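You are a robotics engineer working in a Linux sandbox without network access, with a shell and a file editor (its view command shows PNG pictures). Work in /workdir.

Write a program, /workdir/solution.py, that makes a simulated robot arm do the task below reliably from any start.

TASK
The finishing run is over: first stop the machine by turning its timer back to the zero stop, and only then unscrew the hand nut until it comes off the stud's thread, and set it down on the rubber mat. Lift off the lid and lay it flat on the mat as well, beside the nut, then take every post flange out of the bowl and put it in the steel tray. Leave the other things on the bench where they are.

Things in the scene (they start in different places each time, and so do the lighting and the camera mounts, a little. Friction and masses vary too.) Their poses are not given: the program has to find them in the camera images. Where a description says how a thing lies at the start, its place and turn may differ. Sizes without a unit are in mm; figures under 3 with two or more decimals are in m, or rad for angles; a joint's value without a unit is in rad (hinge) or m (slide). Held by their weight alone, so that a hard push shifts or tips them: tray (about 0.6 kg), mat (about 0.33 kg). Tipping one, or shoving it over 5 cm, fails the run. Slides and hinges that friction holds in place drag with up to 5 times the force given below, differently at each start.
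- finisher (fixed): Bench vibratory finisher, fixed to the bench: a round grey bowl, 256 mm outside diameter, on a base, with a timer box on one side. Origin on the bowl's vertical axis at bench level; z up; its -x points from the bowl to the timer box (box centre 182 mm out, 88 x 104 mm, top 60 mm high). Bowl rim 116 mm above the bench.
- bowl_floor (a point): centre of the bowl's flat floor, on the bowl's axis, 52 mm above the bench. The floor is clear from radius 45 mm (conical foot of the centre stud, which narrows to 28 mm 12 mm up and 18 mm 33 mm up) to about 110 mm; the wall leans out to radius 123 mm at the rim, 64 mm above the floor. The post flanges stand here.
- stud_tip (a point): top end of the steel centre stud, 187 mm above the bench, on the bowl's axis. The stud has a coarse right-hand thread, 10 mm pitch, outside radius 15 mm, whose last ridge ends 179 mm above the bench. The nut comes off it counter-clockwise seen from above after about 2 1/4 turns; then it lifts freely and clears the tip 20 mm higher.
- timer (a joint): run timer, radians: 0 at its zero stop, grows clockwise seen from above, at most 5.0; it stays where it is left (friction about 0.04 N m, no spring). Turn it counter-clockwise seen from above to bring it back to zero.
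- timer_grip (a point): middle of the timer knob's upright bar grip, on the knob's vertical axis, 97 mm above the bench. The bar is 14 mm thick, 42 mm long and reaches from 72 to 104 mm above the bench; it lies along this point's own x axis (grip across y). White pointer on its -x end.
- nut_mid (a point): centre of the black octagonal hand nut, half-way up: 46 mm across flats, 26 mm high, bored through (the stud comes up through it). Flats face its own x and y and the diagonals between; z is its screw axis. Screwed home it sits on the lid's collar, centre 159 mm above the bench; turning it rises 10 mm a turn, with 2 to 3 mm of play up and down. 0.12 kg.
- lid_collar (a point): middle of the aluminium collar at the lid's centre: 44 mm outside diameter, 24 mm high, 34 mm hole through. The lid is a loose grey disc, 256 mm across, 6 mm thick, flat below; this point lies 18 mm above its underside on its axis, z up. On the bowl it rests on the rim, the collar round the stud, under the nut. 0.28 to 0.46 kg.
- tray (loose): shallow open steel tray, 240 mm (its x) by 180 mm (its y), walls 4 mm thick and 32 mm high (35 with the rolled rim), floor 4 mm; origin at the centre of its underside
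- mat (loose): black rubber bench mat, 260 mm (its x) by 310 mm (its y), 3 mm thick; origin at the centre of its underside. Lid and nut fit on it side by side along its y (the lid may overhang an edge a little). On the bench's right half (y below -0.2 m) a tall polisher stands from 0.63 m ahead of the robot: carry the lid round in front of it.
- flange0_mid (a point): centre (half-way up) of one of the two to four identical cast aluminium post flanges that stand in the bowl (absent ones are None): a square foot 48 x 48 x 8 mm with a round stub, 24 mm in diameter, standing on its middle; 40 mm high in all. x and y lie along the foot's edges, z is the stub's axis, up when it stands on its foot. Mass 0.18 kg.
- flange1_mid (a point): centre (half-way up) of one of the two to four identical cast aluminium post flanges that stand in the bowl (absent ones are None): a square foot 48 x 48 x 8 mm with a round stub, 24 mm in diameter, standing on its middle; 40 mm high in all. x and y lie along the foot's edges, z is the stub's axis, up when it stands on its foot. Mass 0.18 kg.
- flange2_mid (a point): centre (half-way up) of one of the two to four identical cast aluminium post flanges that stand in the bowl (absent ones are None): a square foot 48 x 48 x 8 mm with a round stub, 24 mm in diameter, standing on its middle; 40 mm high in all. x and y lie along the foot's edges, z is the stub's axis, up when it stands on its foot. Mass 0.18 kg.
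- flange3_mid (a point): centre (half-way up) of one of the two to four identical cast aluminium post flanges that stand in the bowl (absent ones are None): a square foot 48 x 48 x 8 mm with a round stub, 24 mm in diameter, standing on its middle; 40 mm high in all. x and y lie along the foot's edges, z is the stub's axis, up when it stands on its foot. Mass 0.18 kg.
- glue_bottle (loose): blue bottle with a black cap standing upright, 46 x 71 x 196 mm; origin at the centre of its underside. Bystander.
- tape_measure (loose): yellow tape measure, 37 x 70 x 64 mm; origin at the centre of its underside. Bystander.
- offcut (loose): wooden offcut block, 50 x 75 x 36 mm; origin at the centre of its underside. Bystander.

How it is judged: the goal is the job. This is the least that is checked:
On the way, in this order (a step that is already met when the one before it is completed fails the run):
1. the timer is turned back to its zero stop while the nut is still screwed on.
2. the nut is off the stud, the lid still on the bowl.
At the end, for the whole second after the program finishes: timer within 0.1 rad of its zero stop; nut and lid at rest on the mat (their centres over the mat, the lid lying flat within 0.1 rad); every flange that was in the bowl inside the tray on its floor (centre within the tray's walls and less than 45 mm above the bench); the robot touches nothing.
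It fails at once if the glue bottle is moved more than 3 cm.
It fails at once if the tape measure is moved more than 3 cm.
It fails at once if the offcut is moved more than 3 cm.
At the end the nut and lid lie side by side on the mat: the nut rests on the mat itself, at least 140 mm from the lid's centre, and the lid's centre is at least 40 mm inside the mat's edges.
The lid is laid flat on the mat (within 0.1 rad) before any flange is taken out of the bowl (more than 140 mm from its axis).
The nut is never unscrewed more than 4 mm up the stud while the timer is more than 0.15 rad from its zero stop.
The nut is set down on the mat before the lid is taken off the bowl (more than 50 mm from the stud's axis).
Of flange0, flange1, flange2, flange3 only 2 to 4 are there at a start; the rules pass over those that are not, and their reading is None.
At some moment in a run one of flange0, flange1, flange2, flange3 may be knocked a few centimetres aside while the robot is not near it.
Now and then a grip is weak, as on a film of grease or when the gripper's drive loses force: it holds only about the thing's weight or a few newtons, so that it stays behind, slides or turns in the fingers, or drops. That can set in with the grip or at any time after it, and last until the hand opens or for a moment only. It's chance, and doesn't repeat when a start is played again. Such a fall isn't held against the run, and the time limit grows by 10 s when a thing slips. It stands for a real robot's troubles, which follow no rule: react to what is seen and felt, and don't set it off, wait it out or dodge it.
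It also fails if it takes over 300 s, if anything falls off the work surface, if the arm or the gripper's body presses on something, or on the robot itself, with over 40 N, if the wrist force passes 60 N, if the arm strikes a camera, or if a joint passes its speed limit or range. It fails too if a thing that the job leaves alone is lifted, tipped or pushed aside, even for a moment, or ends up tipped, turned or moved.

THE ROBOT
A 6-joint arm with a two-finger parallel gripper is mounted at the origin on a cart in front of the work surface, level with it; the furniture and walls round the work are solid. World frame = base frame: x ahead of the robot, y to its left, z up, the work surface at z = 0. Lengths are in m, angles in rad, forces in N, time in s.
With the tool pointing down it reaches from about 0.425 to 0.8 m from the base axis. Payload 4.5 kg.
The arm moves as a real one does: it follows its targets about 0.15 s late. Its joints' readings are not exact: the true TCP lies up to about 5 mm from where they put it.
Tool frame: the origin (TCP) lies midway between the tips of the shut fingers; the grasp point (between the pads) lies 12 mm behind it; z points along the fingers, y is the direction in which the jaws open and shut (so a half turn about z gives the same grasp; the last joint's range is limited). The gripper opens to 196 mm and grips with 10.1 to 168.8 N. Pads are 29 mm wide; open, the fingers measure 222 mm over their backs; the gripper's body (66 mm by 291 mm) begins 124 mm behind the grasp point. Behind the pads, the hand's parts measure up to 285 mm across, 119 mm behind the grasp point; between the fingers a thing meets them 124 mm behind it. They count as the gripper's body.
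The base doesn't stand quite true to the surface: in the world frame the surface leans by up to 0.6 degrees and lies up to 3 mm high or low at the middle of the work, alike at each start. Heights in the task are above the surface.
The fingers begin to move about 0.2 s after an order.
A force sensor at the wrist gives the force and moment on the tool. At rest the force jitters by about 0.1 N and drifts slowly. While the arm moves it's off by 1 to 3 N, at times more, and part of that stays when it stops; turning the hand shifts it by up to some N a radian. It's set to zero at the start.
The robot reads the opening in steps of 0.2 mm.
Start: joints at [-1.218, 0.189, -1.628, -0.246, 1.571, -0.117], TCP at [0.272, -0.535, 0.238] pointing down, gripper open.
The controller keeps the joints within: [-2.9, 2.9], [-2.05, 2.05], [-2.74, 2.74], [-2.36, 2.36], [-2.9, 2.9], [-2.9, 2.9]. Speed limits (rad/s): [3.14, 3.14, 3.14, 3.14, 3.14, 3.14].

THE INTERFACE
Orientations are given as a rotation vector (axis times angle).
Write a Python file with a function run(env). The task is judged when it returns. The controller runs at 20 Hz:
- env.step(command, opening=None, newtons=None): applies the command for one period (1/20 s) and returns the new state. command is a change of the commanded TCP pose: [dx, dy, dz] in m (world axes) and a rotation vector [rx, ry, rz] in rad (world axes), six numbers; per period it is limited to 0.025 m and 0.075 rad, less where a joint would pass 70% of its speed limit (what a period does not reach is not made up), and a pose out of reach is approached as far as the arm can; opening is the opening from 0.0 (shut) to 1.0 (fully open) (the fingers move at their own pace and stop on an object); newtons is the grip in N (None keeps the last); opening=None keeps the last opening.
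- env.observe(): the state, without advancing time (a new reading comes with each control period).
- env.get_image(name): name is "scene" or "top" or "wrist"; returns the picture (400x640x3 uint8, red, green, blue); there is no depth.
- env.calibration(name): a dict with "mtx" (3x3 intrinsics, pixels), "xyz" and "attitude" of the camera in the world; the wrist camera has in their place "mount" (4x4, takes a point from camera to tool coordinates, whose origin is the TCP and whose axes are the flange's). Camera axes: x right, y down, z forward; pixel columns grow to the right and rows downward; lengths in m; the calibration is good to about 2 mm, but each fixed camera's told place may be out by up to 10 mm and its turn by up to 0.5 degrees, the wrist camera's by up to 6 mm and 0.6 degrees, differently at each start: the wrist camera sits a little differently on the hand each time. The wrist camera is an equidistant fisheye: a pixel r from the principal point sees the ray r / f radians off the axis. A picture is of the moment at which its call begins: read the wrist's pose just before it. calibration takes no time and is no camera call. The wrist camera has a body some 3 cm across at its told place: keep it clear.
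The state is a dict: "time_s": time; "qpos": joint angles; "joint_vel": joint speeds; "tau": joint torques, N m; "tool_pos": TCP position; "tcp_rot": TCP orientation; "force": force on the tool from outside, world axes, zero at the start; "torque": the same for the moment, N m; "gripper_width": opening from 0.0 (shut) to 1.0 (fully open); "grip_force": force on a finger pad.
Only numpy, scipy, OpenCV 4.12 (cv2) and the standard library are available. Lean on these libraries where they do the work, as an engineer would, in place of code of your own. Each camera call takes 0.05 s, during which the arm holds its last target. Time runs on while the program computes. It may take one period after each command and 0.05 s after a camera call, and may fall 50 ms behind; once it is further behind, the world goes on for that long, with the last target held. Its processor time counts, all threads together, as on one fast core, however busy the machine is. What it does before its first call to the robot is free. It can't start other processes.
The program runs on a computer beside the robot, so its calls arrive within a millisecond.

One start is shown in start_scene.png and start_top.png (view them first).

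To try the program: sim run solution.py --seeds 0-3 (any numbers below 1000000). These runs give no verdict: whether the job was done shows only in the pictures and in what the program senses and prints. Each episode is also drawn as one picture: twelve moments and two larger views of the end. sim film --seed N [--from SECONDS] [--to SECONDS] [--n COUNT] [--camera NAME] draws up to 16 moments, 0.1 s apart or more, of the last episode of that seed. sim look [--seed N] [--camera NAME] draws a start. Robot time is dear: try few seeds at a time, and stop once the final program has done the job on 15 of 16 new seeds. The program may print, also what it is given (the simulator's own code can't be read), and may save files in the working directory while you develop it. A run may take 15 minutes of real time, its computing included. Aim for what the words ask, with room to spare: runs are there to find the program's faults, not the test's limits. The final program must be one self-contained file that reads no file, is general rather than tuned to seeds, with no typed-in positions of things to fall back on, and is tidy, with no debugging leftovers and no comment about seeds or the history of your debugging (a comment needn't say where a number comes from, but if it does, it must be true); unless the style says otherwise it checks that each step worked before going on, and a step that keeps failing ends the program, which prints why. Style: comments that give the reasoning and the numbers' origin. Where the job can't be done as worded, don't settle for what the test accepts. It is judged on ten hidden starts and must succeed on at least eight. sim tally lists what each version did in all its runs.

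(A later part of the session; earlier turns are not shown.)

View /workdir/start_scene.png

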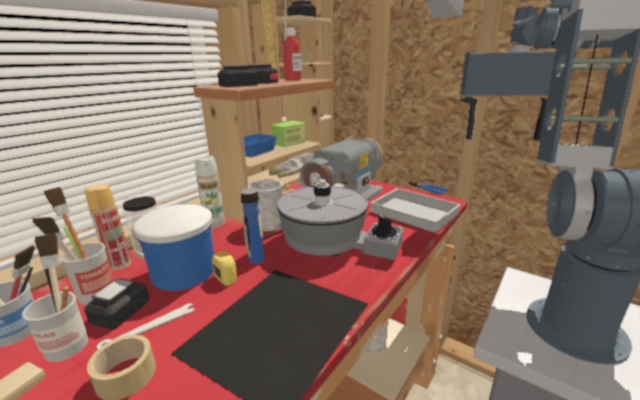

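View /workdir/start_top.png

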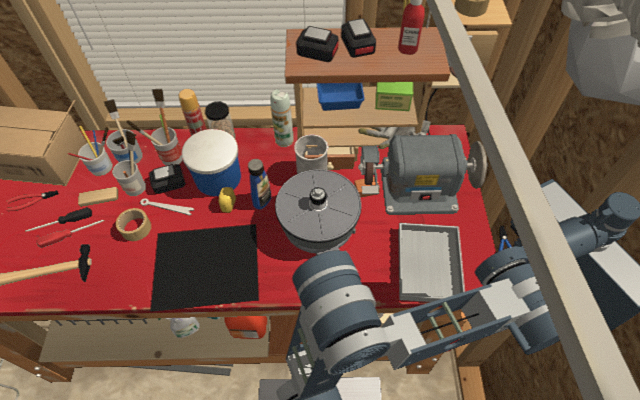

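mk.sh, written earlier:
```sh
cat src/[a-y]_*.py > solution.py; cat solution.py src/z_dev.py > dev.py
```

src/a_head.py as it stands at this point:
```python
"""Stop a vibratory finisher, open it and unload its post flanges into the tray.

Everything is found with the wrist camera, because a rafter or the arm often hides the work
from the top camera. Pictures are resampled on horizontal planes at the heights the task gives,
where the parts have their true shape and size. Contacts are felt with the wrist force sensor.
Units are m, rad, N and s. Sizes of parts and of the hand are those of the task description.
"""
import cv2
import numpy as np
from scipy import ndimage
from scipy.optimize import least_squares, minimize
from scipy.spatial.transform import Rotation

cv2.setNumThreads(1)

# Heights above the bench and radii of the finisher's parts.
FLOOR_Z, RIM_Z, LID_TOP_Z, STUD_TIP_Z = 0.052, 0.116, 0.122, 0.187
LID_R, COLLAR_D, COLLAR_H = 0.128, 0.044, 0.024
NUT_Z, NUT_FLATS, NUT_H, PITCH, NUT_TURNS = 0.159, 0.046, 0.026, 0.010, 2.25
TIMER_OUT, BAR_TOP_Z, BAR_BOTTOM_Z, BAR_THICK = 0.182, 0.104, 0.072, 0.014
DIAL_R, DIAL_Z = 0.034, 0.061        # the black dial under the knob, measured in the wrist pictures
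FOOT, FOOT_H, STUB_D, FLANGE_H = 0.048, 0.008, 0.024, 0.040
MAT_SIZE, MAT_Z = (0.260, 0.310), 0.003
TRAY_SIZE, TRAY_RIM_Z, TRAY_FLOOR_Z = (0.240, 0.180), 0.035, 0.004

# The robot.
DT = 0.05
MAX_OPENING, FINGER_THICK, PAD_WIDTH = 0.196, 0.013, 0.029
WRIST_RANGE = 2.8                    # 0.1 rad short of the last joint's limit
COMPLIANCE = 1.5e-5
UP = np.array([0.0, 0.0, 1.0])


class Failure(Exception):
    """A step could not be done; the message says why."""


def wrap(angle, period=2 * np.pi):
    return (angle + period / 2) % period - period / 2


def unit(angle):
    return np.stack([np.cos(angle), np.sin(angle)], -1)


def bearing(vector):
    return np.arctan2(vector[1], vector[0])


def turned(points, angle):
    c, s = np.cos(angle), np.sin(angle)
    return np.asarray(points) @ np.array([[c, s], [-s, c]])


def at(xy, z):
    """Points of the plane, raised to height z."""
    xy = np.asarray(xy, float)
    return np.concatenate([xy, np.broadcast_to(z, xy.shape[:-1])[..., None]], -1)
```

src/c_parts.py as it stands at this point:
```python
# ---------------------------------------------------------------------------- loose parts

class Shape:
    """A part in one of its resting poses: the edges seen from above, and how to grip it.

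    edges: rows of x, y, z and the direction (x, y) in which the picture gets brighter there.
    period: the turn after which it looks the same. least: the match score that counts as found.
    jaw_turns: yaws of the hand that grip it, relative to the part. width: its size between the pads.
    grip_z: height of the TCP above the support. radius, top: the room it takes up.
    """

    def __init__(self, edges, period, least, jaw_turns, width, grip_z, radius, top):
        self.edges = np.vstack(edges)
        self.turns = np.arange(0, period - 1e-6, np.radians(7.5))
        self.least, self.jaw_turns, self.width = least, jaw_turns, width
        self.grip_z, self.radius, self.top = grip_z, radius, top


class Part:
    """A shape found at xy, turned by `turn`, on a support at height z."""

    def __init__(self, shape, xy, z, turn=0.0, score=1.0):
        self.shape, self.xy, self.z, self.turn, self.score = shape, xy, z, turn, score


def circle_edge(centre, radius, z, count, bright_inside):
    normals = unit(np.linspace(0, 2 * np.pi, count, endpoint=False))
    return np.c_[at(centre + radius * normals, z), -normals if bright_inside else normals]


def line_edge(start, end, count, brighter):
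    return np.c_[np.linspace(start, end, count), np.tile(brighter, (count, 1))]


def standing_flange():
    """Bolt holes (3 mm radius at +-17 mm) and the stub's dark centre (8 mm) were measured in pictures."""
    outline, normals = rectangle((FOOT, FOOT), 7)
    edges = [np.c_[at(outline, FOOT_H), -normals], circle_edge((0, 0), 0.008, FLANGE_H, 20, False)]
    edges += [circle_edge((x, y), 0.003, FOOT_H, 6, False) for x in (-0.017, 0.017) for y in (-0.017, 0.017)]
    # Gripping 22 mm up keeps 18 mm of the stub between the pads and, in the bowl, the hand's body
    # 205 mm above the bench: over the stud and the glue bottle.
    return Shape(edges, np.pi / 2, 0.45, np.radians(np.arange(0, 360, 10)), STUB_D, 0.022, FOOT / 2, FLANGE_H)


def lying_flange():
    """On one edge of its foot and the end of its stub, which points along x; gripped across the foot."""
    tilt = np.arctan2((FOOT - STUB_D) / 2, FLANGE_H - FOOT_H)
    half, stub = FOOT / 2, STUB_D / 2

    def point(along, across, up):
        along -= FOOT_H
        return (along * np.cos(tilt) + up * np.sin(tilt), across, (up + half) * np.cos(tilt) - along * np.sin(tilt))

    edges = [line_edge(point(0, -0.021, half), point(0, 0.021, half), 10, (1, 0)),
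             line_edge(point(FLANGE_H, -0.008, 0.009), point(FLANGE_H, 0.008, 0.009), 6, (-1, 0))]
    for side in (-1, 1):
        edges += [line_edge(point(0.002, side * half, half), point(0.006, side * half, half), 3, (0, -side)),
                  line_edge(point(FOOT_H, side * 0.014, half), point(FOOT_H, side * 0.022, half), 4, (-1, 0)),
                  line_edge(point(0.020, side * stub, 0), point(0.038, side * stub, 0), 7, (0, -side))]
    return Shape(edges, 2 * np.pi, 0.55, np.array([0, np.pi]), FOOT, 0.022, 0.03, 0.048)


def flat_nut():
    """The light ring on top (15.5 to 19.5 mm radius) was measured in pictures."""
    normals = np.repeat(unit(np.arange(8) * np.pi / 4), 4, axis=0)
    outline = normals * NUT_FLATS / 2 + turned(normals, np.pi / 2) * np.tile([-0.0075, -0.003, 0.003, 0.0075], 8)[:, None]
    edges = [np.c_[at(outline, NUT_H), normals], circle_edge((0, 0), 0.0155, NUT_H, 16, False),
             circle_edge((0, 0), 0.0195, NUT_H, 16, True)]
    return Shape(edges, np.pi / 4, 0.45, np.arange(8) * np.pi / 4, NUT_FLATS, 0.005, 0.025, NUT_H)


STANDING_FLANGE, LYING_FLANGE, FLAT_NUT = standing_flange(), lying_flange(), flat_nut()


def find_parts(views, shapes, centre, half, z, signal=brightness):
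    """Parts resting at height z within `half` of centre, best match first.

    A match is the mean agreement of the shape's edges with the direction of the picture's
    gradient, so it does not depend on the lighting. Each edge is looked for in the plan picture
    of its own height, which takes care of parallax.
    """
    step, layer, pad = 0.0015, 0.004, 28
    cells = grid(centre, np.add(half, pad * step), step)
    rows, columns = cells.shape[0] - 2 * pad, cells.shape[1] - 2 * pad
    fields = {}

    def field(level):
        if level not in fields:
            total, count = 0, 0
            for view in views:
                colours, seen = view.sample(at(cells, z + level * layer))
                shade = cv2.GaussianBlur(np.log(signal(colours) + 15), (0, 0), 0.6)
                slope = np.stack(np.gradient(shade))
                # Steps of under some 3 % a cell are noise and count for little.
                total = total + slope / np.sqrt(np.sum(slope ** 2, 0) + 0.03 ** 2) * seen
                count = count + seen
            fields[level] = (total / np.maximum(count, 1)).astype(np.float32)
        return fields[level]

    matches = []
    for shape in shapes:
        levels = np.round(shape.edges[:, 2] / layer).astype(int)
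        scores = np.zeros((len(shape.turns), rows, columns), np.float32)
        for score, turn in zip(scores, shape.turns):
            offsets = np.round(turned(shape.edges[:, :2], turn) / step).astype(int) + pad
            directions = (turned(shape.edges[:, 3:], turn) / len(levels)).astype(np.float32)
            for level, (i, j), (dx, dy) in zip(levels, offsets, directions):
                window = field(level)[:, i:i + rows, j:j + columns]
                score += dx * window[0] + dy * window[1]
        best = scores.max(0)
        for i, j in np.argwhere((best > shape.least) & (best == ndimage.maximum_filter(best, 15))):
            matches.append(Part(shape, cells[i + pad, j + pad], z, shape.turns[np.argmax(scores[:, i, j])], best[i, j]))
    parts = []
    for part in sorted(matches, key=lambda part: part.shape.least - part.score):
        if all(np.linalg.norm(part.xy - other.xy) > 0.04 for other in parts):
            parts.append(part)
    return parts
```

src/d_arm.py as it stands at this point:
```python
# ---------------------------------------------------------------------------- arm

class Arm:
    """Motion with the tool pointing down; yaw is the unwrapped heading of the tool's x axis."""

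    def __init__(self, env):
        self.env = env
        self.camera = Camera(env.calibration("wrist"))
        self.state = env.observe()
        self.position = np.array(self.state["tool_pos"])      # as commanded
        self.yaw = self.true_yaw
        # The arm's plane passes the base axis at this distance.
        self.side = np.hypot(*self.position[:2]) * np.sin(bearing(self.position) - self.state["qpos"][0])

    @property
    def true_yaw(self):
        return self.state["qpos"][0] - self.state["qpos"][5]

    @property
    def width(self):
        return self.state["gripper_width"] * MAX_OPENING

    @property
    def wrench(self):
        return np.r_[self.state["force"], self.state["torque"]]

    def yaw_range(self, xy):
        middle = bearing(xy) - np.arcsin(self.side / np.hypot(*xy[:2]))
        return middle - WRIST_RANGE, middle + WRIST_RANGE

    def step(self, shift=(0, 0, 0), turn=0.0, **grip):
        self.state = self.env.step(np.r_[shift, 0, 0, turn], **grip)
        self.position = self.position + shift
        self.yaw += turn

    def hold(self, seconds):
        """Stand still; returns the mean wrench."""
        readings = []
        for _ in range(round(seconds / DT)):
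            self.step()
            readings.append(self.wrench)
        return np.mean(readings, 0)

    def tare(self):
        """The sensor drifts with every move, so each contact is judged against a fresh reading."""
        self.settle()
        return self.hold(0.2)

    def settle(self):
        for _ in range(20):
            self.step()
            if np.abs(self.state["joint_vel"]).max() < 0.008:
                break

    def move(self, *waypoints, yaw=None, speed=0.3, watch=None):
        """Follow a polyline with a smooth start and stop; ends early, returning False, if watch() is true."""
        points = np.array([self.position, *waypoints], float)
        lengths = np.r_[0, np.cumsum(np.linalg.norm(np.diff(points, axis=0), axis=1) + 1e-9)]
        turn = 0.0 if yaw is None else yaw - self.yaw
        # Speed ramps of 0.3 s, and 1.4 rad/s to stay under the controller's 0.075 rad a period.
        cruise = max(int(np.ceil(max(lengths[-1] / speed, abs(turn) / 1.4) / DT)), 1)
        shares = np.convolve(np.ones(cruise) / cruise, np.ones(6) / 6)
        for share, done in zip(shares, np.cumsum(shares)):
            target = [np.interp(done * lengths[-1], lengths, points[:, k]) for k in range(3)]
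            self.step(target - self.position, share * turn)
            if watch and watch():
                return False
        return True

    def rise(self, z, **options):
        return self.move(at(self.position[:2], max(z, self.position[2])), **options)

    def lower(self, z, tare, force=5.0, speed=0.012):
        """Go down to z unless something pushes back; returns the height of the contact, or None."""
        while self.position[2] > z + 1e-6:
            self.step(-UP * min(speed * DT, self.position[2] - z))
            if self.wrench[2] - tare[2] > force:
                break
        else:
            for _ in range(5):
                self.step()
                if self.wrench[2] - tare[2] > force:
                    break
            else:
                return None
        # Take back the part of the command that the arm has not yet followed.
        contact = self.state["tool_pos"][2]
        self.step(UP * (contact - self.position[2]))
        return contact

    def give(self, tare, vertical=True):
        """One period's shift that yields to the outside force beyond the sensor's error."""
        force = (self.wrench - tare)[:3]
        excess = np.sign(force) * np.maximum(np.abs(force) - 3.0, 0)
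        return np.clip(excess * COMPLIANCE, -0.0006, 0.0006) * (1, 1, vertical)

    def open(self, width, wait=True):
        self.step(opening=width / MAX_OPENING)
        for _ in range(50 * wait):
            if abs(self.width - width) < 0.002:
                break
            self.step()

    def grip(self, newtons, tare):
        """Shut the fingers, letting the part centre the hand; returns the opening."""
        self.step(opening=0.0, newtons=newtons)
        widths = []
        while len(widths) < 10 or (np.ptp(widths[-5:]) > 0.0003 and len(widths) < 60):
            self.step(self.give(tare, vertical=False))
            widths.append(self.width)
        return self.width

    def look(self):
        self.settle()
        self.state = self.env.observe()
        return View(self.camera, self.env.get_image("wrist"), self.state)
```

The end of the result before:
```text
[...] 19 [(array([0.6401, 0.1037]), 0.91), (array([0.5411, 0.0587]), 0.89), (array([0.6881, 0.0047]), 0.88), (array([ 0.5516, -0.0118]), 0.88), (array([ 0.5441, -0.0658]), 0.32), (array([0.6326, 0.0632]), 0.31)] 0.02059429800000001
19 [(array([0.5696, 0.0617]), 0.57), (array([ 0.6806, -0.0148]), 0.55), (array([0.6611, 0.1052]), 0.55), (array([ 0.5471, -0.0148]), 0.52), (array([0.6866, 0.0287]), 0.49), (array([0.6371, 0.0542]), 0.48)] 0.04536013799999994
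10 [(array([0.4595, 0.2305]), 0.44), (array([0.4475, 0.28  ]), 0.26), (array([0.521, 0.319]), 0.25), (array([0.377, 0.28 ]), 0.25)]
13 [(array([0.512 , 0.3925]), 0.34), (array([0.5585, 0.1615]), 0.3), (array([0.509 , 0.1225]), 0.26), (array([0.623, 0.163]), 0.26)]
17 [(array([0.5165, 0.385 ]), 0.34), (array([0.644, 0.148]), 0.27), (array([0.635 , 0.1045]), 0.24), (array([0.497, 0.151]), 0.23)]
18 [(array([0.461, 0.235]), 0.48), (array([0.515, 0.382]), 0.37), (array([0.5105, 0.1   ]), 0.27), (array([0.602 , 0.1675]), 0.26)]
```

```bash
cd /workdir; python3 - <<'E'
s=open('src/a_head.py').read()
s=s.replace("COMPLIANCE = 1.5e-5\n","""FINGER_LENGTH, BODY_SIZE = 0.131, (0.066, 0.291)     # TCP to the hand's body: 12 + 119 mm
# Shift per period and newton when yielding. The arm is about 10 N/mm stiff (measured), so this
# takes away a seventh of the force each period, slow enough for its lag of three periods.
COMPLIANCE = 1.5e-5
ATTEMPTS = 5
""")
s=s.replace("\n# The robot.","POLISHER_X, POLISHER_Y, BOTTLE_H = 0.63, -0.2, 0.196\n\n# The robot.")
open('src/a_head.py','w').write(s)
s=open('src/c_parts.py').read()
s=s.replace("STUB_D, 0.022, FOOT / 2, FLANGE_H","STUB_D, 0.022, STUB_D / 2, FLANGE_H").replace("np.pi / 2, 0.45, np.rad","np.pi / 2, 0.5, np.rad").replace("2 * np.pi, 0.55","2 * np.pi, 0.75").replace("np.pi / 4, 0.45","np.pi / 4, 0.4")
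s=s.replace("STANDING_FLANGE, LYING_FLANGE, FLAT_NUT = standing_flange(), lying_flange(), flat_nut()","STANDING_FLANGE, LYING_FLANGE, FLAT_NUT = standing_flange(), lying_flange(), flat_nut()\nFLANGES=[STANDING_FLANGE,LYING_FLANGE]\nNUTS=[FLAT_NUT]")
open('src/c_parts.py','w').write(s)
E
cat > src/e_job.py <<'E'
# ---------------------------------------------------------------------------- the job

class Job:
    def __init__(self, env):
        self.arm = Arm(env)
        self.bench = 0.0              # height of the bench as the arm reads it
        self.axis = self.knob = None  # of the bowl and of the timer knob
        self.mat = self.tray = None   # centre and turn
        self.nut_turns = 0.0

    # ---- shared moves

    def go_over(self, xy, z, yaw):
        """Rise clear of the stud and the bottle, cross over, and come down to z above the bench."""
        arm = self.arm
        clear = self.bench + max(z, 0.21)
        if np.linalg.norm(xy - arm.position[:2]) > 0.002 or abs(yaw - arm.yaw) > 0.01:
            arm.rise(self.bench + 0.21)
            arm.move(at(xy, clear), yaw=yaw, speed=0.4)
        arm.move(at(xy, self.bench + z))

    def look_down_on(self, xy, z=0.21, yaw=0.0):
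        """Picture from straight above xy, with the TCP at z above the bench."""
        self.go_over(xy - turned(self.arm.camera.mount[:2, 3] * (1, -1), yaw), z, yaw)
        return self.arm.look()

    def obstacles(self, parts=()):
        """What the hand must keep off, as upright posts: rows of x, y, radius and top."""
        def posts(xy, radius, top):
            xy = np.reshape(xy, (-1, 2))
            return np.c_[xy, np.tile((radius, self.bench + top), (len(xy), 1))]

        circle = unit(np.linspace(0, 2 * np.pi, 90, endpoint=False))
        back = grid((POLISHER_X + 0.12, 0.0), (0.12, 0.6), 0.03).reshape(-1, 2)
        box = self.knob + turned(grid((0, 0), (0.036, 0.048), 0.012), bearing(self.knob - self.axis))
        return np.vstack([
            posts(self.axis, 0.018, STUD_TIP_Z), posts(self.axis + 0.121 * circle, 0.007, RIM_Z),
            posts(self.knob, 0.021, BAR_TOP_Z), posts(box, 0.008, DIAL_Z),
            posts(self.tray[0] + turned(rectangle(TRAY_SIZE, 20)[0], self.tray[1]), 0.005, TRAY_RIM_Z),
            posts(back[back[:, 1] < POLISHER_Y], 0.0, 0.3),
            # The back of the bench is cluttered, and the bottle may stand anywhere there.
            posts(back[np.linalg.norm(back - self.axis, axis=1) > LID_R + 0.02], 0.0, BOTTLE_H),
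            *(posts(part.xy, part.shape.radius, part.z - self.bench + part.shape.top) for part in parts)])

    def best_yaw(self, tcp, turns, opening, parts=()):
        """Of the hand's possible yaws at tcp, the one with the most room; returns it and that room."""
        low, high = self.arm.yaw_range(tcp)
        yaws = low + (np.asarray(turns) - low) % (2 * np.pi)
        posts = self.obstacles(parts)
        finger = (opening + FINGER_THICK) / 2
        # Centre, size and height above the TCP of the two fingers, the body and the camera.
        boxes = [((0, side * finger), (PAD_WIDTH, FINGER_THICK), 0.0) for side in (-1, 1)]
        boxes += [((0, 0), BODY_SIZE, FINGER_LENGTH),
                  (self.arm.camera.mount[:2, 3] * (1, -1), (0.04, 0.04), -self.arm.camera.mount[2, 3] - 0.02)]
        options = []
        for yaw in yaws[yaws < high]:
            local = turned(posts[:, :2] - tcp[:2], -yaw)
            rooms = np.array([np.maximum(
                np.linalg.norm(np.maximum(np.abs(local - centre) - np.divide(size, 2), 0), axis=1) - posts[:, 2],
                tcp[2] + bottom - posts[:, 3]).min() for centre, size, bottom in boxes])
            # 15 mm of room is plenty; among such yaws the one nearest to the viewing yaw, 0, is quickest.
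            options.append((np.sum(np.maximum(0.015 - rooms, 0) ** 2) + 2e-6 * abs(yaw), yaw, rooms.min()))
        return min(options)[1:]

    def grasp(self, tcp, yaw, width, newtons, spare=0.018):
        """Come down round a part and grip it; true if a thing of the right width is firmly held."""
        arm = self.arm
        arm.open(width + spare, wait=False)
        self.go_over(tcp[:2], tcp[2] - self.bench + 0.045, yaw)
        arm.open(width + spare)
        tare = arm.tare()
        if arm.lower(tcp[2], tare, force=6.0, speed=0.035) is None:
            if abs(arm.grip(newtons, tare) - width) < 0.0045 and arm.state["grip_force"] > newtons / 2:
                return True
        print('DBG grasp failed',arm.state['time_s'],arm.position-tcp,arm.width,arm.state['grip_force'])
        self.release(width + spare)
        return False

    def release(self, opening):
        self.arm.open(opening)
        self.arm.rise(self.arm.position[2] + 0.04, speed=0.15)

    def carry(self, waypoints, yaw, width, speed=0.25):
        """Move the held part; false, with the arm stopped, as soon as the fingers shut past its width."""
        arm = self.arm
        return arm.move(*waypoints, yaw=yaw, speed=speed, watch=lambda: arm.width < width - 0.006)

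    def set_down(self, tcp, width):
        """Lower the held part until it stands, which should be at tcp, and let go; false if it was lost."""
        arm = self.arm
        # The search starts 22 mm early, for the part may have slid down in the fingers.
        held = self.carry([tcp + 0.022 * UP], None, width, speed=0.2)
        if held:
            c=arm.lower(tcp[2] - 0.012, arm.tare(), force=4.0, speed=0.016)
            print('DBG set down',arm.state['time_s'],c and c-tcp[2],arm.width)
        self.release(width + 0.016)
        return held

    # ---- steps

    def survey(self):
        """Find the finisher, the mat and the tray, and calibrate the camera and the bench's height."""
        arm = self.arm
        overviews = []
        for heading in (-0.7, 0.7, 0.0):
            arc = np.linspace(bearing(arm.position), heading, 5)[1:]
            arm.move(*at(0.5 * unit(arc), 0.32), yaw=0.0, speed=0.4)
            overviews.append(arm.look())
        axis, score = find_lid(overviews[-1], LID_TOP_Z, (0.6, 0.0), (0.2, 0.3))
        if score < 0.45:
            raise Failure("the finisher's lid is not in sight")
        views = overviews[-1:]
        for yaw in (1.6, -1.6, 0.0):
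            arm.move(at(axis - 0.03 * unit(yaw), 0.22), yaw=yaw)
            views.append(arm.look())
        told = arm.camera.mount
        axis = calibrate(arm.camera, views, axis, LID_TOP_Z)

        # Pictures cannot tell a low bench from a high camera, so the stud's tip is touched.
        arm.open(0.0, wait=False)
        arm.move(at(axis, STUD_TIP_Z + 0.014))
        arm.open(0.0)
        tip = arm.lower(STUD_TIP_Z - 0.014, arm.tare(), force=3.0)
        if tip is None:
            raise Failure("the stud's tip is not where the camera puts it")
        self.bench = tip - STUD_TIP_Z
        arm.rise(self.bench + 0.21)
        arm.camera.mount = told
        self.axis = calibrate(arm.camera, views, axis, self.bench + LID_TOP_Z)
        print('DBG',score,self.bench,self.axis,arm.camera.mount[:3,3])
        self.knob = find_dial(overviews[-1], self.axis, self.bench)
        self.mat = find_rectangle(overviews[:2], self.bench + MAT_Z, MAT_SIZE, True, "mat")
        self.tray = find_rectangle(overviews[:2], self.bench + TRAY_RIM_Z, TRAY_SIZE, False, "tray")

    def stop_timer(self):
        """Turn the knob until its stop is felt and the pointer is seen to point away from the bowl."""
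        arm = self.arm
        felt_stop = False
        for _ in range(ATTEMPTS + 2):
            arm.open(0.06, wait=False)
            self.knob, pointer = read_timer(self.look_down_on(self.knob, 0.14), self.knob, self.bench)
            # The timer spans 0 to 5 rad, so the angle is wrapped in the middle of the unused gap.
            left = (bearing(self.knob - self.axis) - pointer + 0.6) % (2 * np.pi) - 0.6
            print('DBG timer',arm.state['time_s'],self.knob,left,felt_stop)
            if abs(left) < (0.08 if felt_stop else 0.02):
                return
            low, high = arm.yaw_range(self.knob)
            start = low + (pointer - low) % np.pi
            arm.move(at(self.knob, arm.position[2]), yaw=start)
            if not self.grasp(at(self.knob, self.bench + BAR_BOTTOM_Z + 0.008), start, BAR_THICK, 25):
                continue
            tare = arm.free_wrench
            felt_stop = False
            while arm.yaw < min(start + left + 0.2, high) and not felt_stop:
                # Creep up to the stop, which shows as a torque of twice the largest friction, 0.2 N m.
                rate = np.clip(3 * (start + left - 0.08 - arm.yaw), 0.15, 1.3)
                arm.step(arm.give(tare), rate * DT)
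                felt_stop = arm.wrench[5] - tare[5] < -0.4
            if felt_stop:
                arm.step(turn=arm.true_yaw - arm.yaw)
            arm.settle()
            self.release(0.034)
        raise Failure("the timer will not go back to zero")

    def turn_nut(self, end):
        """Turn the gripped nut up its thread to yaw `end`; true once it has been lifted off the stud."""
        arm = self.arm
        tare, start, stalled = arm.free_wrench, arm.position[2], 0
        while arm.position[2] < self.bench + STUD_TIP_Z + 0.018:
            turn = np.clip(end - arm.yaw, 0, 1.4 * DT)
            self.nut_turns += turn / (2 * np.pi)
            rise = PITCH * turn / (2 * np.pi)
            pull = tare[2] - arm.wrench[2]
            if self.nut_turns > NUT_TURNS - 0.1:
                # Near the thread's end, pull gently: the nut comes up as soon as it is free.
                free = arm.position[2] > start + 0.02
                rise += (0.0015 if free else 0.0004) * np.clip((6 - pull) / 3, 0, 1)
                stalled += turn < 1e-6 and pull > 5
            else:
                stalled += 10 * (turn < 1e-6)
            if stalled >= 10 or arm.width < NUT_FLATS - 0.006:
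                return False
            arm.step(arm.give(tare) + rise * UP, turn)
        return True

    def unscrew_nut(self):
        """Ends with the nut in the hand above the stud; returns the TCP's height above its underside."""
        arm = self.arm
        flat = None
        for _ in range(ATTEMPTS + 4):
            # However far the nut has really come, a grip between these heights finds it.
            risen = min(self.nut_turns, NUT_TURNS) * PITCH
            underside = self.bench + NUT_Z - NUT_H / 2 + risen
            z = min(underside + 0.005, self.bench + 0.164)
            if flat is None:
                centre, flat = read_nut(self.look_down_on(self.axis), self.axis, underside + NUT_H)
                low, high = arm.yaw_range(centre)
                start = low + (flat - low) % (np.pi / 4)
                if not self.grasp(at(centre, z), start, NUT_FLATS, 50):
                    flat = None
                    continue
            else:
                arm.move(at(arm.position[:2], z), yaw=start)
                if abs(arm.grip(50, arm.tare()) - NUT_FLATS) > 0.0045:
                    self.release(NUT_FLATS + 0.02)
                    flat = None
                    continue
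            # Strokes of whole eighths of a turn leave two flats facing the next grip.
            eighths = (high - start) // (np.pi / 4)
            last = self.nut_turns + (high - start) / (2 * np.pi) > NUT_TURNS
            if self.turn_nut(high if last else start + eighths * np.pi / 4):
                print('DBG nut off',arm.state['time_s'],self.nut_turns,arm.width,z-underside)
                return z - underside
            print('DBG stroke',arm.state['time_s'],self.nut_turns,arm.width,arm.wrench-arm.free_wrench)
            arm.settle()
            if last or abs(arm.width - NUT_FLATS) > 0.001:
                flat = None
            arm.open(NUT_FLATS + 0.02)
        raise Failure("the nut will not come off the stud")

    def on_mat(self, x, outward):
        """A point of the mat: x along its short side, `outward` along its long side away from the bowl."""
        centre, turn = self.mat
        return centre + turned((x, outward * np.sign(unit(turn + np.pi / 2) @ (centre - self.axis))), turn)

    def find_nut(self, places):
        """The loose nut near one of the places, on the bench, the mat or the lid; None if not seen."""
        for place in places:
            self.arm.open(0.1, wait=False)
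            view = self.look_down_on(place - (0.02, 0))
            found = [nut for z in (MAT_Z, LID_TOP_Z)
                     for nut in find_parts([view], NUTS, place, 0.13, self.bench + z, lambda c: c[..., 0])
                     if (z == LID_TOP_Z) == (np.linalg.norm(nut.xy - self.axis) < LID_R)
                     and np.linalg.norm(nut.xy - self.axis) > 0.035]
            print('DBG nut search',[(n.xy,n.z,NUTS.index(n.shape),n.score) for n in found])
            if found:
                return max(found, key=lambda nut: nut.score - nut.shape.least)
        return None

    def pick(self, part, others=()):
        shape = part.shape
        tcp = at(part.xy, part.z + shape.grip_z)
        yaw, room = self.best_yaw(tcp, part.turn + shape.jaw_turns, shape.width + 0.018, others)
        print('DBG pick',self.arm.state['time_s'],part.xy,part.z,part.score,yaw,room)
        return self.grasp(tcp, yaw, shape.width, 60)

    def remove_nut(self):
        arm = self.arm
        # 40 mm inside the mat's inner edge, and off its middle to leave the lid more room.
        spot = self.on_mat(-0.05, 0.04 - MAT_SIZE[1] / 2)
        nut = None
        for _ in range(ATTEMPTS):
            if nut is None:
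                grip_z, width, held = self.unscrew_nut(), NUT_FLATS, True
            else:
                grip_z, width, held = nut.shape.grip_z, nut.shape.width, self.pick(nut)
            if held:
                tcp = at(spot, self.bench + MAT_Z + max(grip_z, 0))
                yaw, _ = self.best_yaw(tcp, np.radians(np.arange(0, 360, 15)), width + 0.016)
                held = self.carry(self.route(spot, 0.15, 0.055), yaw, width) and self.set_down(tcp, width)
            lost_at = arm.position[:2]
            nut = self.find_nut([spot] if held else [lost_at, spot, self.axis, self.knob])
            if nut is not None and np.linalg.norm(nut.xy - spot) < 0.015:
                return nut
        raise Failure("the nut could not be set down on the mat")

    def route(self, goal, z, keep_off):
        """Waypoints from the hand to goal at height z, round the stud at a distance of keep_off or more."""
        start = self.arm.position
        z = self.bench + z
        offset = start[:2] - self.axis
        if np.linalg.norm(offset) < 0.02:
            away = unit(bearing(goal - self.axis))
            return [at(self.axis + keep_off * away, start[2]), at(self.axis + 2 * keep_off * away, z), at(goal, z)]
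        points = [at(start[:2], z)]
        swing = wrap(bearing(goal - self.axis) - bearing(offset))
        radius = max(np.linalg.norm(offset), keep_off)
        if abs(swing) > 1.0:
            arc = bearing(offset) + np.sign(swing) * np.arange(0, abs(swing) - 0.8, 0.2)
            points += list(at(self.axis + radius * unit(arc), z))
        return points + [at(goal, z)]

    def remove_lid(self, nut):
        arm = self.arm
        spot = self.on_mat(0.0, 0.045)
        lid, z = self.axis, RIM_Z
        for _ in range(ATTEMPTS):
            grip_z = 0.011
            tcp = at(lid, self.bench + z + grip_z)
            yaw, _ = self.best_yaw(tcp, np.radians(np.arange(0, 360, 15)), COLLAR_D + 0.018)
            if self.grasp(tcp, yaw, COLLAR_D, 80):
                high = self.bench + STUD_TIP_Z + 0.02 + grip_z
                tare = arm.free_wrench
                while arm.position[2] < high and arm.width > COLLAR_D - 0.006:
                    if tare[2] - arm.wrench[2] > 25:
                        break
                    arm.step(arm.give(tare, vertical=False) + 0.04 * DT * UP)
                front = (POLISHER_X - LID_R - 0.015, self.axis[1] + 0.3 * (spot[1] - self.axis[1]))
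                tcp = at(spot, self.bench + MAT_Z + grip_z)
                yaw, _ = self.best_yaw(tcp, np.radians(np.arange(0, 360, 15)), COLLAR_D + 0.016)
                if arm.position[2] >= high and self.carry([at(front, high), at(spot, high)], yaw, COLLAR_D):
                    self.set_down(tcp, COLLAR_D)
                else:
                    self.release(COLLAR_D + 0.018)
            arm.open(0.1, wait=False)
            view = self.look_down_on(spot)
            lid, score = find_lid(view, self.bench + MAT_Z + 0.006, spot, (0.1, 0.1))
            print('DBG lid',lid-spot,score)
            if score > 0.6: return
            self.look_down_on(self.axis); self.look_down_on(self.knob);self.look_down_on((spot+self.knob)/2)
            raise Failure('lid')
        raise Failure("the lid could not be laid on the mat")

    def in_tray(self, xy, margin=0.0):
        return np.all(np.abs(turned(xy - self.tray[0], -self.tray[1])) < np.divide(TRAY_SIZE, 2) - margin, axis=-1)

    def flanges_in_bowl(self):
        view = self.look_down_on(self.axis - (0.01, 0))
        return [part for part in find_parts([view], FLANGES, self.axis, 0.105, self.bench + FLOOR_Z)
                if 0.035 < np.linalg.norm(part.xy - self.axis) < 0.105]

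    def flanges_in_tray(self):
        view = self.look_down_on(self.tray[0] - (0.02, 0))
        return [part for part in find_parts([view], FLANGES, self.tray[0], 0.13, self.bench + TRAY_FLOOR_Z)
                if self.in_tray(part.xy, 0.01)]

    def stray_flanges(self):
        for place in ((self.axis+self.tray[0])/2, self.knob):
            view = self.look_down_on(place)
            found = [part for part in find_parts([view], FLANGES, place, 0.15, self.bench)
                     if not self.in_tray(part.xy) and np.linalg.norm(part.xy - self.axis) > 0.11]
            if found: return found
        return []

    def free_spot(self, placed):
        """A place in the tray: near a corner, so that four fit, and as far as needed from the others."""
        local = grid((0, 0), (0.07, 0.04), 0.01).reshape(-1, 2)
        spots = self.tray[0] + turned(local, self.tray[1])
        room = np.min([np.full(len(spots), 0.075)] + [np.linalg.norm(spots - part.xy, axis=1) for part in placed], 0)
        return spots[np.argmax(room + 0.05 * np.abs(local).sum(1) - 0.001 * np.linalg.norm(spots - self.axis, axis=1))]

    def unload(self):
        arm = self.arm
        placed, total, misses = [], 2, 0
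        while misses <= ATTEMPTS:
            arm.open(0.06, wait=False)
            flanges = self.flanges_in_bowl()
            total = max(total, len(flanges) + len(placed))
            print('DBG bowl',arm.state['time_s'],[round(float(p.score),2) for p in flanges],'tray',[round(float(p.score),2) for p in placed],total)
            if len(flanges) + len(placed) < total:
                flanges = self.stray_flanges() or flanges
            elif not flanges:
                return
            before = len(placed)
            if flanges:
                flange = flanges[misses % len(flanges)]
                shape = flange.shape
                if self.pick(flange, [other for other in flanges if other is not flange]):
                    spot = self.free_spot(placed)
                    tcp = at(spot, self.bench + TRAY_FLOOR_Z + shape.grip_z)
                    yaw, _ = self.best_yaw(tcp, np.radians(np.arange(0, 360, 15)), shape.width + 0.016, placed)
                    route = self.route(spot, RIM_Z + 0.025 + shape.grip_z, 0.075)
                    if (self.carry(route[:1], None, shape.width, speed=0.15)
                            and self.carry(route[1:], yaw, shape.width)):
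                        self.set_down(tcp, shape.width)
                    else:
                        print('DBG lost',arm.state['time_s'],arm.position)
                        self.release(shape.width + 0.016)
            arm.open(0.06, wait=False)
            placed = self.flanges_in_tray()
            misses += len(placed) <= before
        raise Failure(f"only {len(placed)} of {total} flanges could be put in the tray")


def run(env):
    job = Job(env)
    try:
        job.survey()
        job.stop_timer()
        nut = job.remove_nut()
        job.remove_lid(nut)
        job.unload()
        print("Done.")
    except Failure as failure:
        print(f"Stopped: {failure}.")
E
python3 - <<'E'
s=open('/workdir/src/d_arm.py').read()
s=s.replace("        return self.hold(0.2)\n","        self.free_wrench = self.hold(0.2)\n        return self.free_wrench\n")
s=s.replace("        self.yaw = self.true_yaw\n","        self.yaw = self.true_yaw\n        self.free_wrench = np.zeros(6)\n")
open('/workdir/src/d_arm.py','w').write(s)
E
sh mk.sh; sim run dev.py --seeds 2-6
```

```text
seed 2: ran (158.36 s, 0.41 s of it while the program computed)
  peaks (forces smoothed over 0.04 s; joint_speed as a share of its limit): {'wrist_N': 38.22, 'joint_speed': 0.52}
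  printed:
    REC r478168
    DBG 0.81057227 -0.004501783375204016 [0.6147 0.0178] [ 0.0828 -0.0155 -0.2468]
    DBG mat 1.9835578 80 [0.5076 0.3314 0.0165]
    DBG tray 1.66656 66 [ 0.472  -0.3426  0.1673]
    DBG timer 18.5 [0.4419 0.0742] 3.8027475918011953 False
    DBG timer 31.7 [0.4418 0.074 ] 0.052734048454758486 False
    DBG timer 39.0 [0.4418 0.0739] 0.051978111974519514 True
    DBG stroke 49.5 0.7500000000000011 0.045723358778625954 [-0.4601  0.1446  1.2551 -0.0375  0.2167 -0.0035]
    DBG stroke 58.65 1.5 0.045723358778625954 [-1.4548  0.7557  3.133  -0.1249  0.3778 -0.0095]
    DBG nut off 69.35 2.331327187066205 0.045723358778625954 0.0030000000000000304
    DBG set down 74.6 0.0008673424728204435 0.045723358778625954
    DBG nut search []
    DBG grasp failed 84.25 [-0.001  0.     0.   ] 0.02724350127226463 50.065220021788264
    DBG grasp failed 93.25 [-0.001  0.     0.   ] 0.02724350127226463 50.06633338518441
    DBG grasp failed 102.15 [0. 0. 0.] 0.027434015267175572 49.44562645294354
    DBG grasp failed 111.05 [-0.0011  0.      0.    ] 0.02724350127226463 50.06802270854678
    DBG grasp failed 120.4 [-0.0007  0.0002  0.    ] 0.02724350127226463 48.82240739185363
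    DBG grasp failed 129.65 [0. 0. 0.] 0.02724350127226463 49.568437077105045
    DBG grasp failed 138.45 [0. 0. 0.] 0.027434015267175572 49.482001915894216
    DBG grasp failed 147.25 [0. 0. 0.] 0.027434015267175572 49.46038335750927
    DBG grasp failed 156.0 [0.0001 0.     0.    ] 0.027434015267175572 49.358995012007654
    Stopped: the nut will not come off the stud.
seed 3: ran (71.0 s, 0.35 s of it while the program computed)
  peaks (forces smoothed over 0.04 s; joint_speed as a share of its limit): {'wrist_N': 30.38, 'joint_speed': 0.55}
  printed:
    REC r960601
    DBG 0.8463095 -0.004139364315419947 [ 0.6002 -0.0194] [ 0.0776 -0.0151 -0.2438]
    DBG mat 1.6563218 74 [ 0.4709  0.3273 -0.0057]
    DBG tray 1.676765 64 [ 0.4713 -0.3419 -0.1762]
    DBG timer 18.5 [ 0.4189 -0.0337] 1.906646146446044 False
    DBG timer 29.05 [ 0.419  -0.0337] 0.0076042344124447325 True
    DBG stroke 39.65 0.7500000000000012 0.045723358778625954 [ 0.1468  1.5414 -1.6549  0.1976 -0.287   0.0113]
    DBG stroke 48.8 1.5000000000000002 0.04553284478371501 [-1.9425  0.306   3.1688 -0.0957  0.4138 -0.0133]
    DBG nut off 59.95 2.334785738461326 0.045723358778625954 0.0030000000000000027
    DBG set down 65.2 -0.0002155667485770835 0.045723358778625954
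    DBG nut search []
    Stopped: the nut is not seen on the stud.
seed 4: ran (70.51 s, 0.31 s of it while the program computed)
  peaks (forces smoothed over 0.04 s; joint_speed as a share of its limit): {'wrist_N': 35.48, 'joint_speed': 0.53}
  printed:
    REC r952817
    DBG 0.7690831 -0.004431950195714629 [ 0.626  -0.0005] [ 0.0767 -0.0142 -0.251 ]
    DBG mat 1.9311907 78 [ 0.5282  0.2779 -0.0095]
    DBG tray 1.6663158 66 [ 0.4729 -0.3333 -0.1662]
    DBG timer 18.4083 [0.46   0.0734] 1.9012208918431472 False
    DBG timer 29.4083 [0.46   0.0735] 0.034425760672112116 True
    DBG stroke 40.0583 0.750000000000001 0.045723358778625954 [-0.1824  0.7893  1.3945  0.0997  0.0901  0.0114]
    DBG stroke 49.2083 1.5 0.045723358778625954 [ 0.1244 -0.0654  3.06    0.0007  0.2322  0.012 ]
    DBG nut off 59.9083 2.3515465836761256 0.045723358778625954 0.0030000000000000304
    DBG set down 64.3583 0.001443664040287988 0.045723358778625954
    DBG nut search []
    Stopped: the nut is not seen on the stud.
seed 5: ran (79.65 s, 0.35 s of it while the program computed)
  peaks (forces smoothed over 0.04 s; joint_speed as a share of its limit): {'wrist_N': 32.23, 'joint_speed': 0.46}
  printed:
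    REC r652242
    DBG 0.7855278 -0.004619417538597681 [0.6219 0.0203] [ 0.0747 -0.0145 -0.2484]
    DBG mat 1.6171291 62 [ 0.4595 -0.3232 -0.0637]
    DBG tray 1.6642339 66 [ 0.4713  0.3267 -0.2375]
    DBG timer 18.55 [0.4443 0.0596] 3.4659405726081087 False
    DBG timer 30.35 [0.4444 0.0587] 0.1791073349674721 False
    DBG timer 38.55 [0.4444 0.0588] 0.019353634349537963 True
    DBG stroke 49.1 0.7500000000000012 0.045723358778625954 [-0.571   1.3598  1.4835  0.3018  0.0005  0.0436]
    DBG stroke 58.25 1.5000000000000002 0.04553284478371501 [-1.5134 -1.0393  2.7444 -0.1253  0.2487  0.0266]
    DBG nut off 68.9 2.3406067955988847 0.045723358778625954 0.0030000000000000027
    DBG set down 73.85 0.005321424696545244 0.045723358778625954
    DBG nut search []
    Stopped: the nut is not seen on the stud.
seed 6: ran (79.73 s, 0.33 s of it while the program computed)
  peaks (forces smoothed over 0.04 s; joint_speed as a share of its limit): {'wrist_N': 25.14, 'joint_speed': 0.48}
  printed:
    REC r721186
    DBG 0.793851 -0.004269224363523033 [ 0.6248 -0.0169] [ 0.078  -0.0158 -0.2421]
    DBG mat 1.6280739 65 [ 0.467  -0.3377  0.0531]
    DBG tray 1.8631712 80 [ 0.5089  0.3319 -0.072 ]
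    DBG timer 18.4833 [ 0.4596 -0.0929] 3.753453123161559 False
    DBG timer 29.2833 [ 0.4597 -0.0928] 1.1053582677580205 False
    DBG timer 38.5333 [ 0.4597 -0.0928] 0.006273726279434566 True
    DBG stroke 49.1833 0.7500000000000011 0.045723358778625954 [-0.3511  1.3251  0.1085  0.4645 -0.242  -0.0309]
    DBG stroke 58.3333 1.5 0.04553284478371501 [-1.0904  0.9543  2.1336  0.308   0.0542 -0.0329]
    DBG nut off 68.9833 2.351536419183492 0.045723358778625954 0.0030000000000000027
    DBG set down 73.9333 0.005243621911512048 0.045723358778625954
    DBG nut search []
    Stopped: the nut is not seen on the stud.
seed 2 drawn, picture: /workdir/pics/film_10_2.png
seed 3 drawn, picture: /workdir/pics/film_10_3.png
seed 4 drawn, picture: /workdir/pics/film_10_4.png
seed 5 drawn, picture: /workdir/pics/film_10_5.png
seed 6 drawn, picture: /workdir/pics/film_10_6.png
5 run
```

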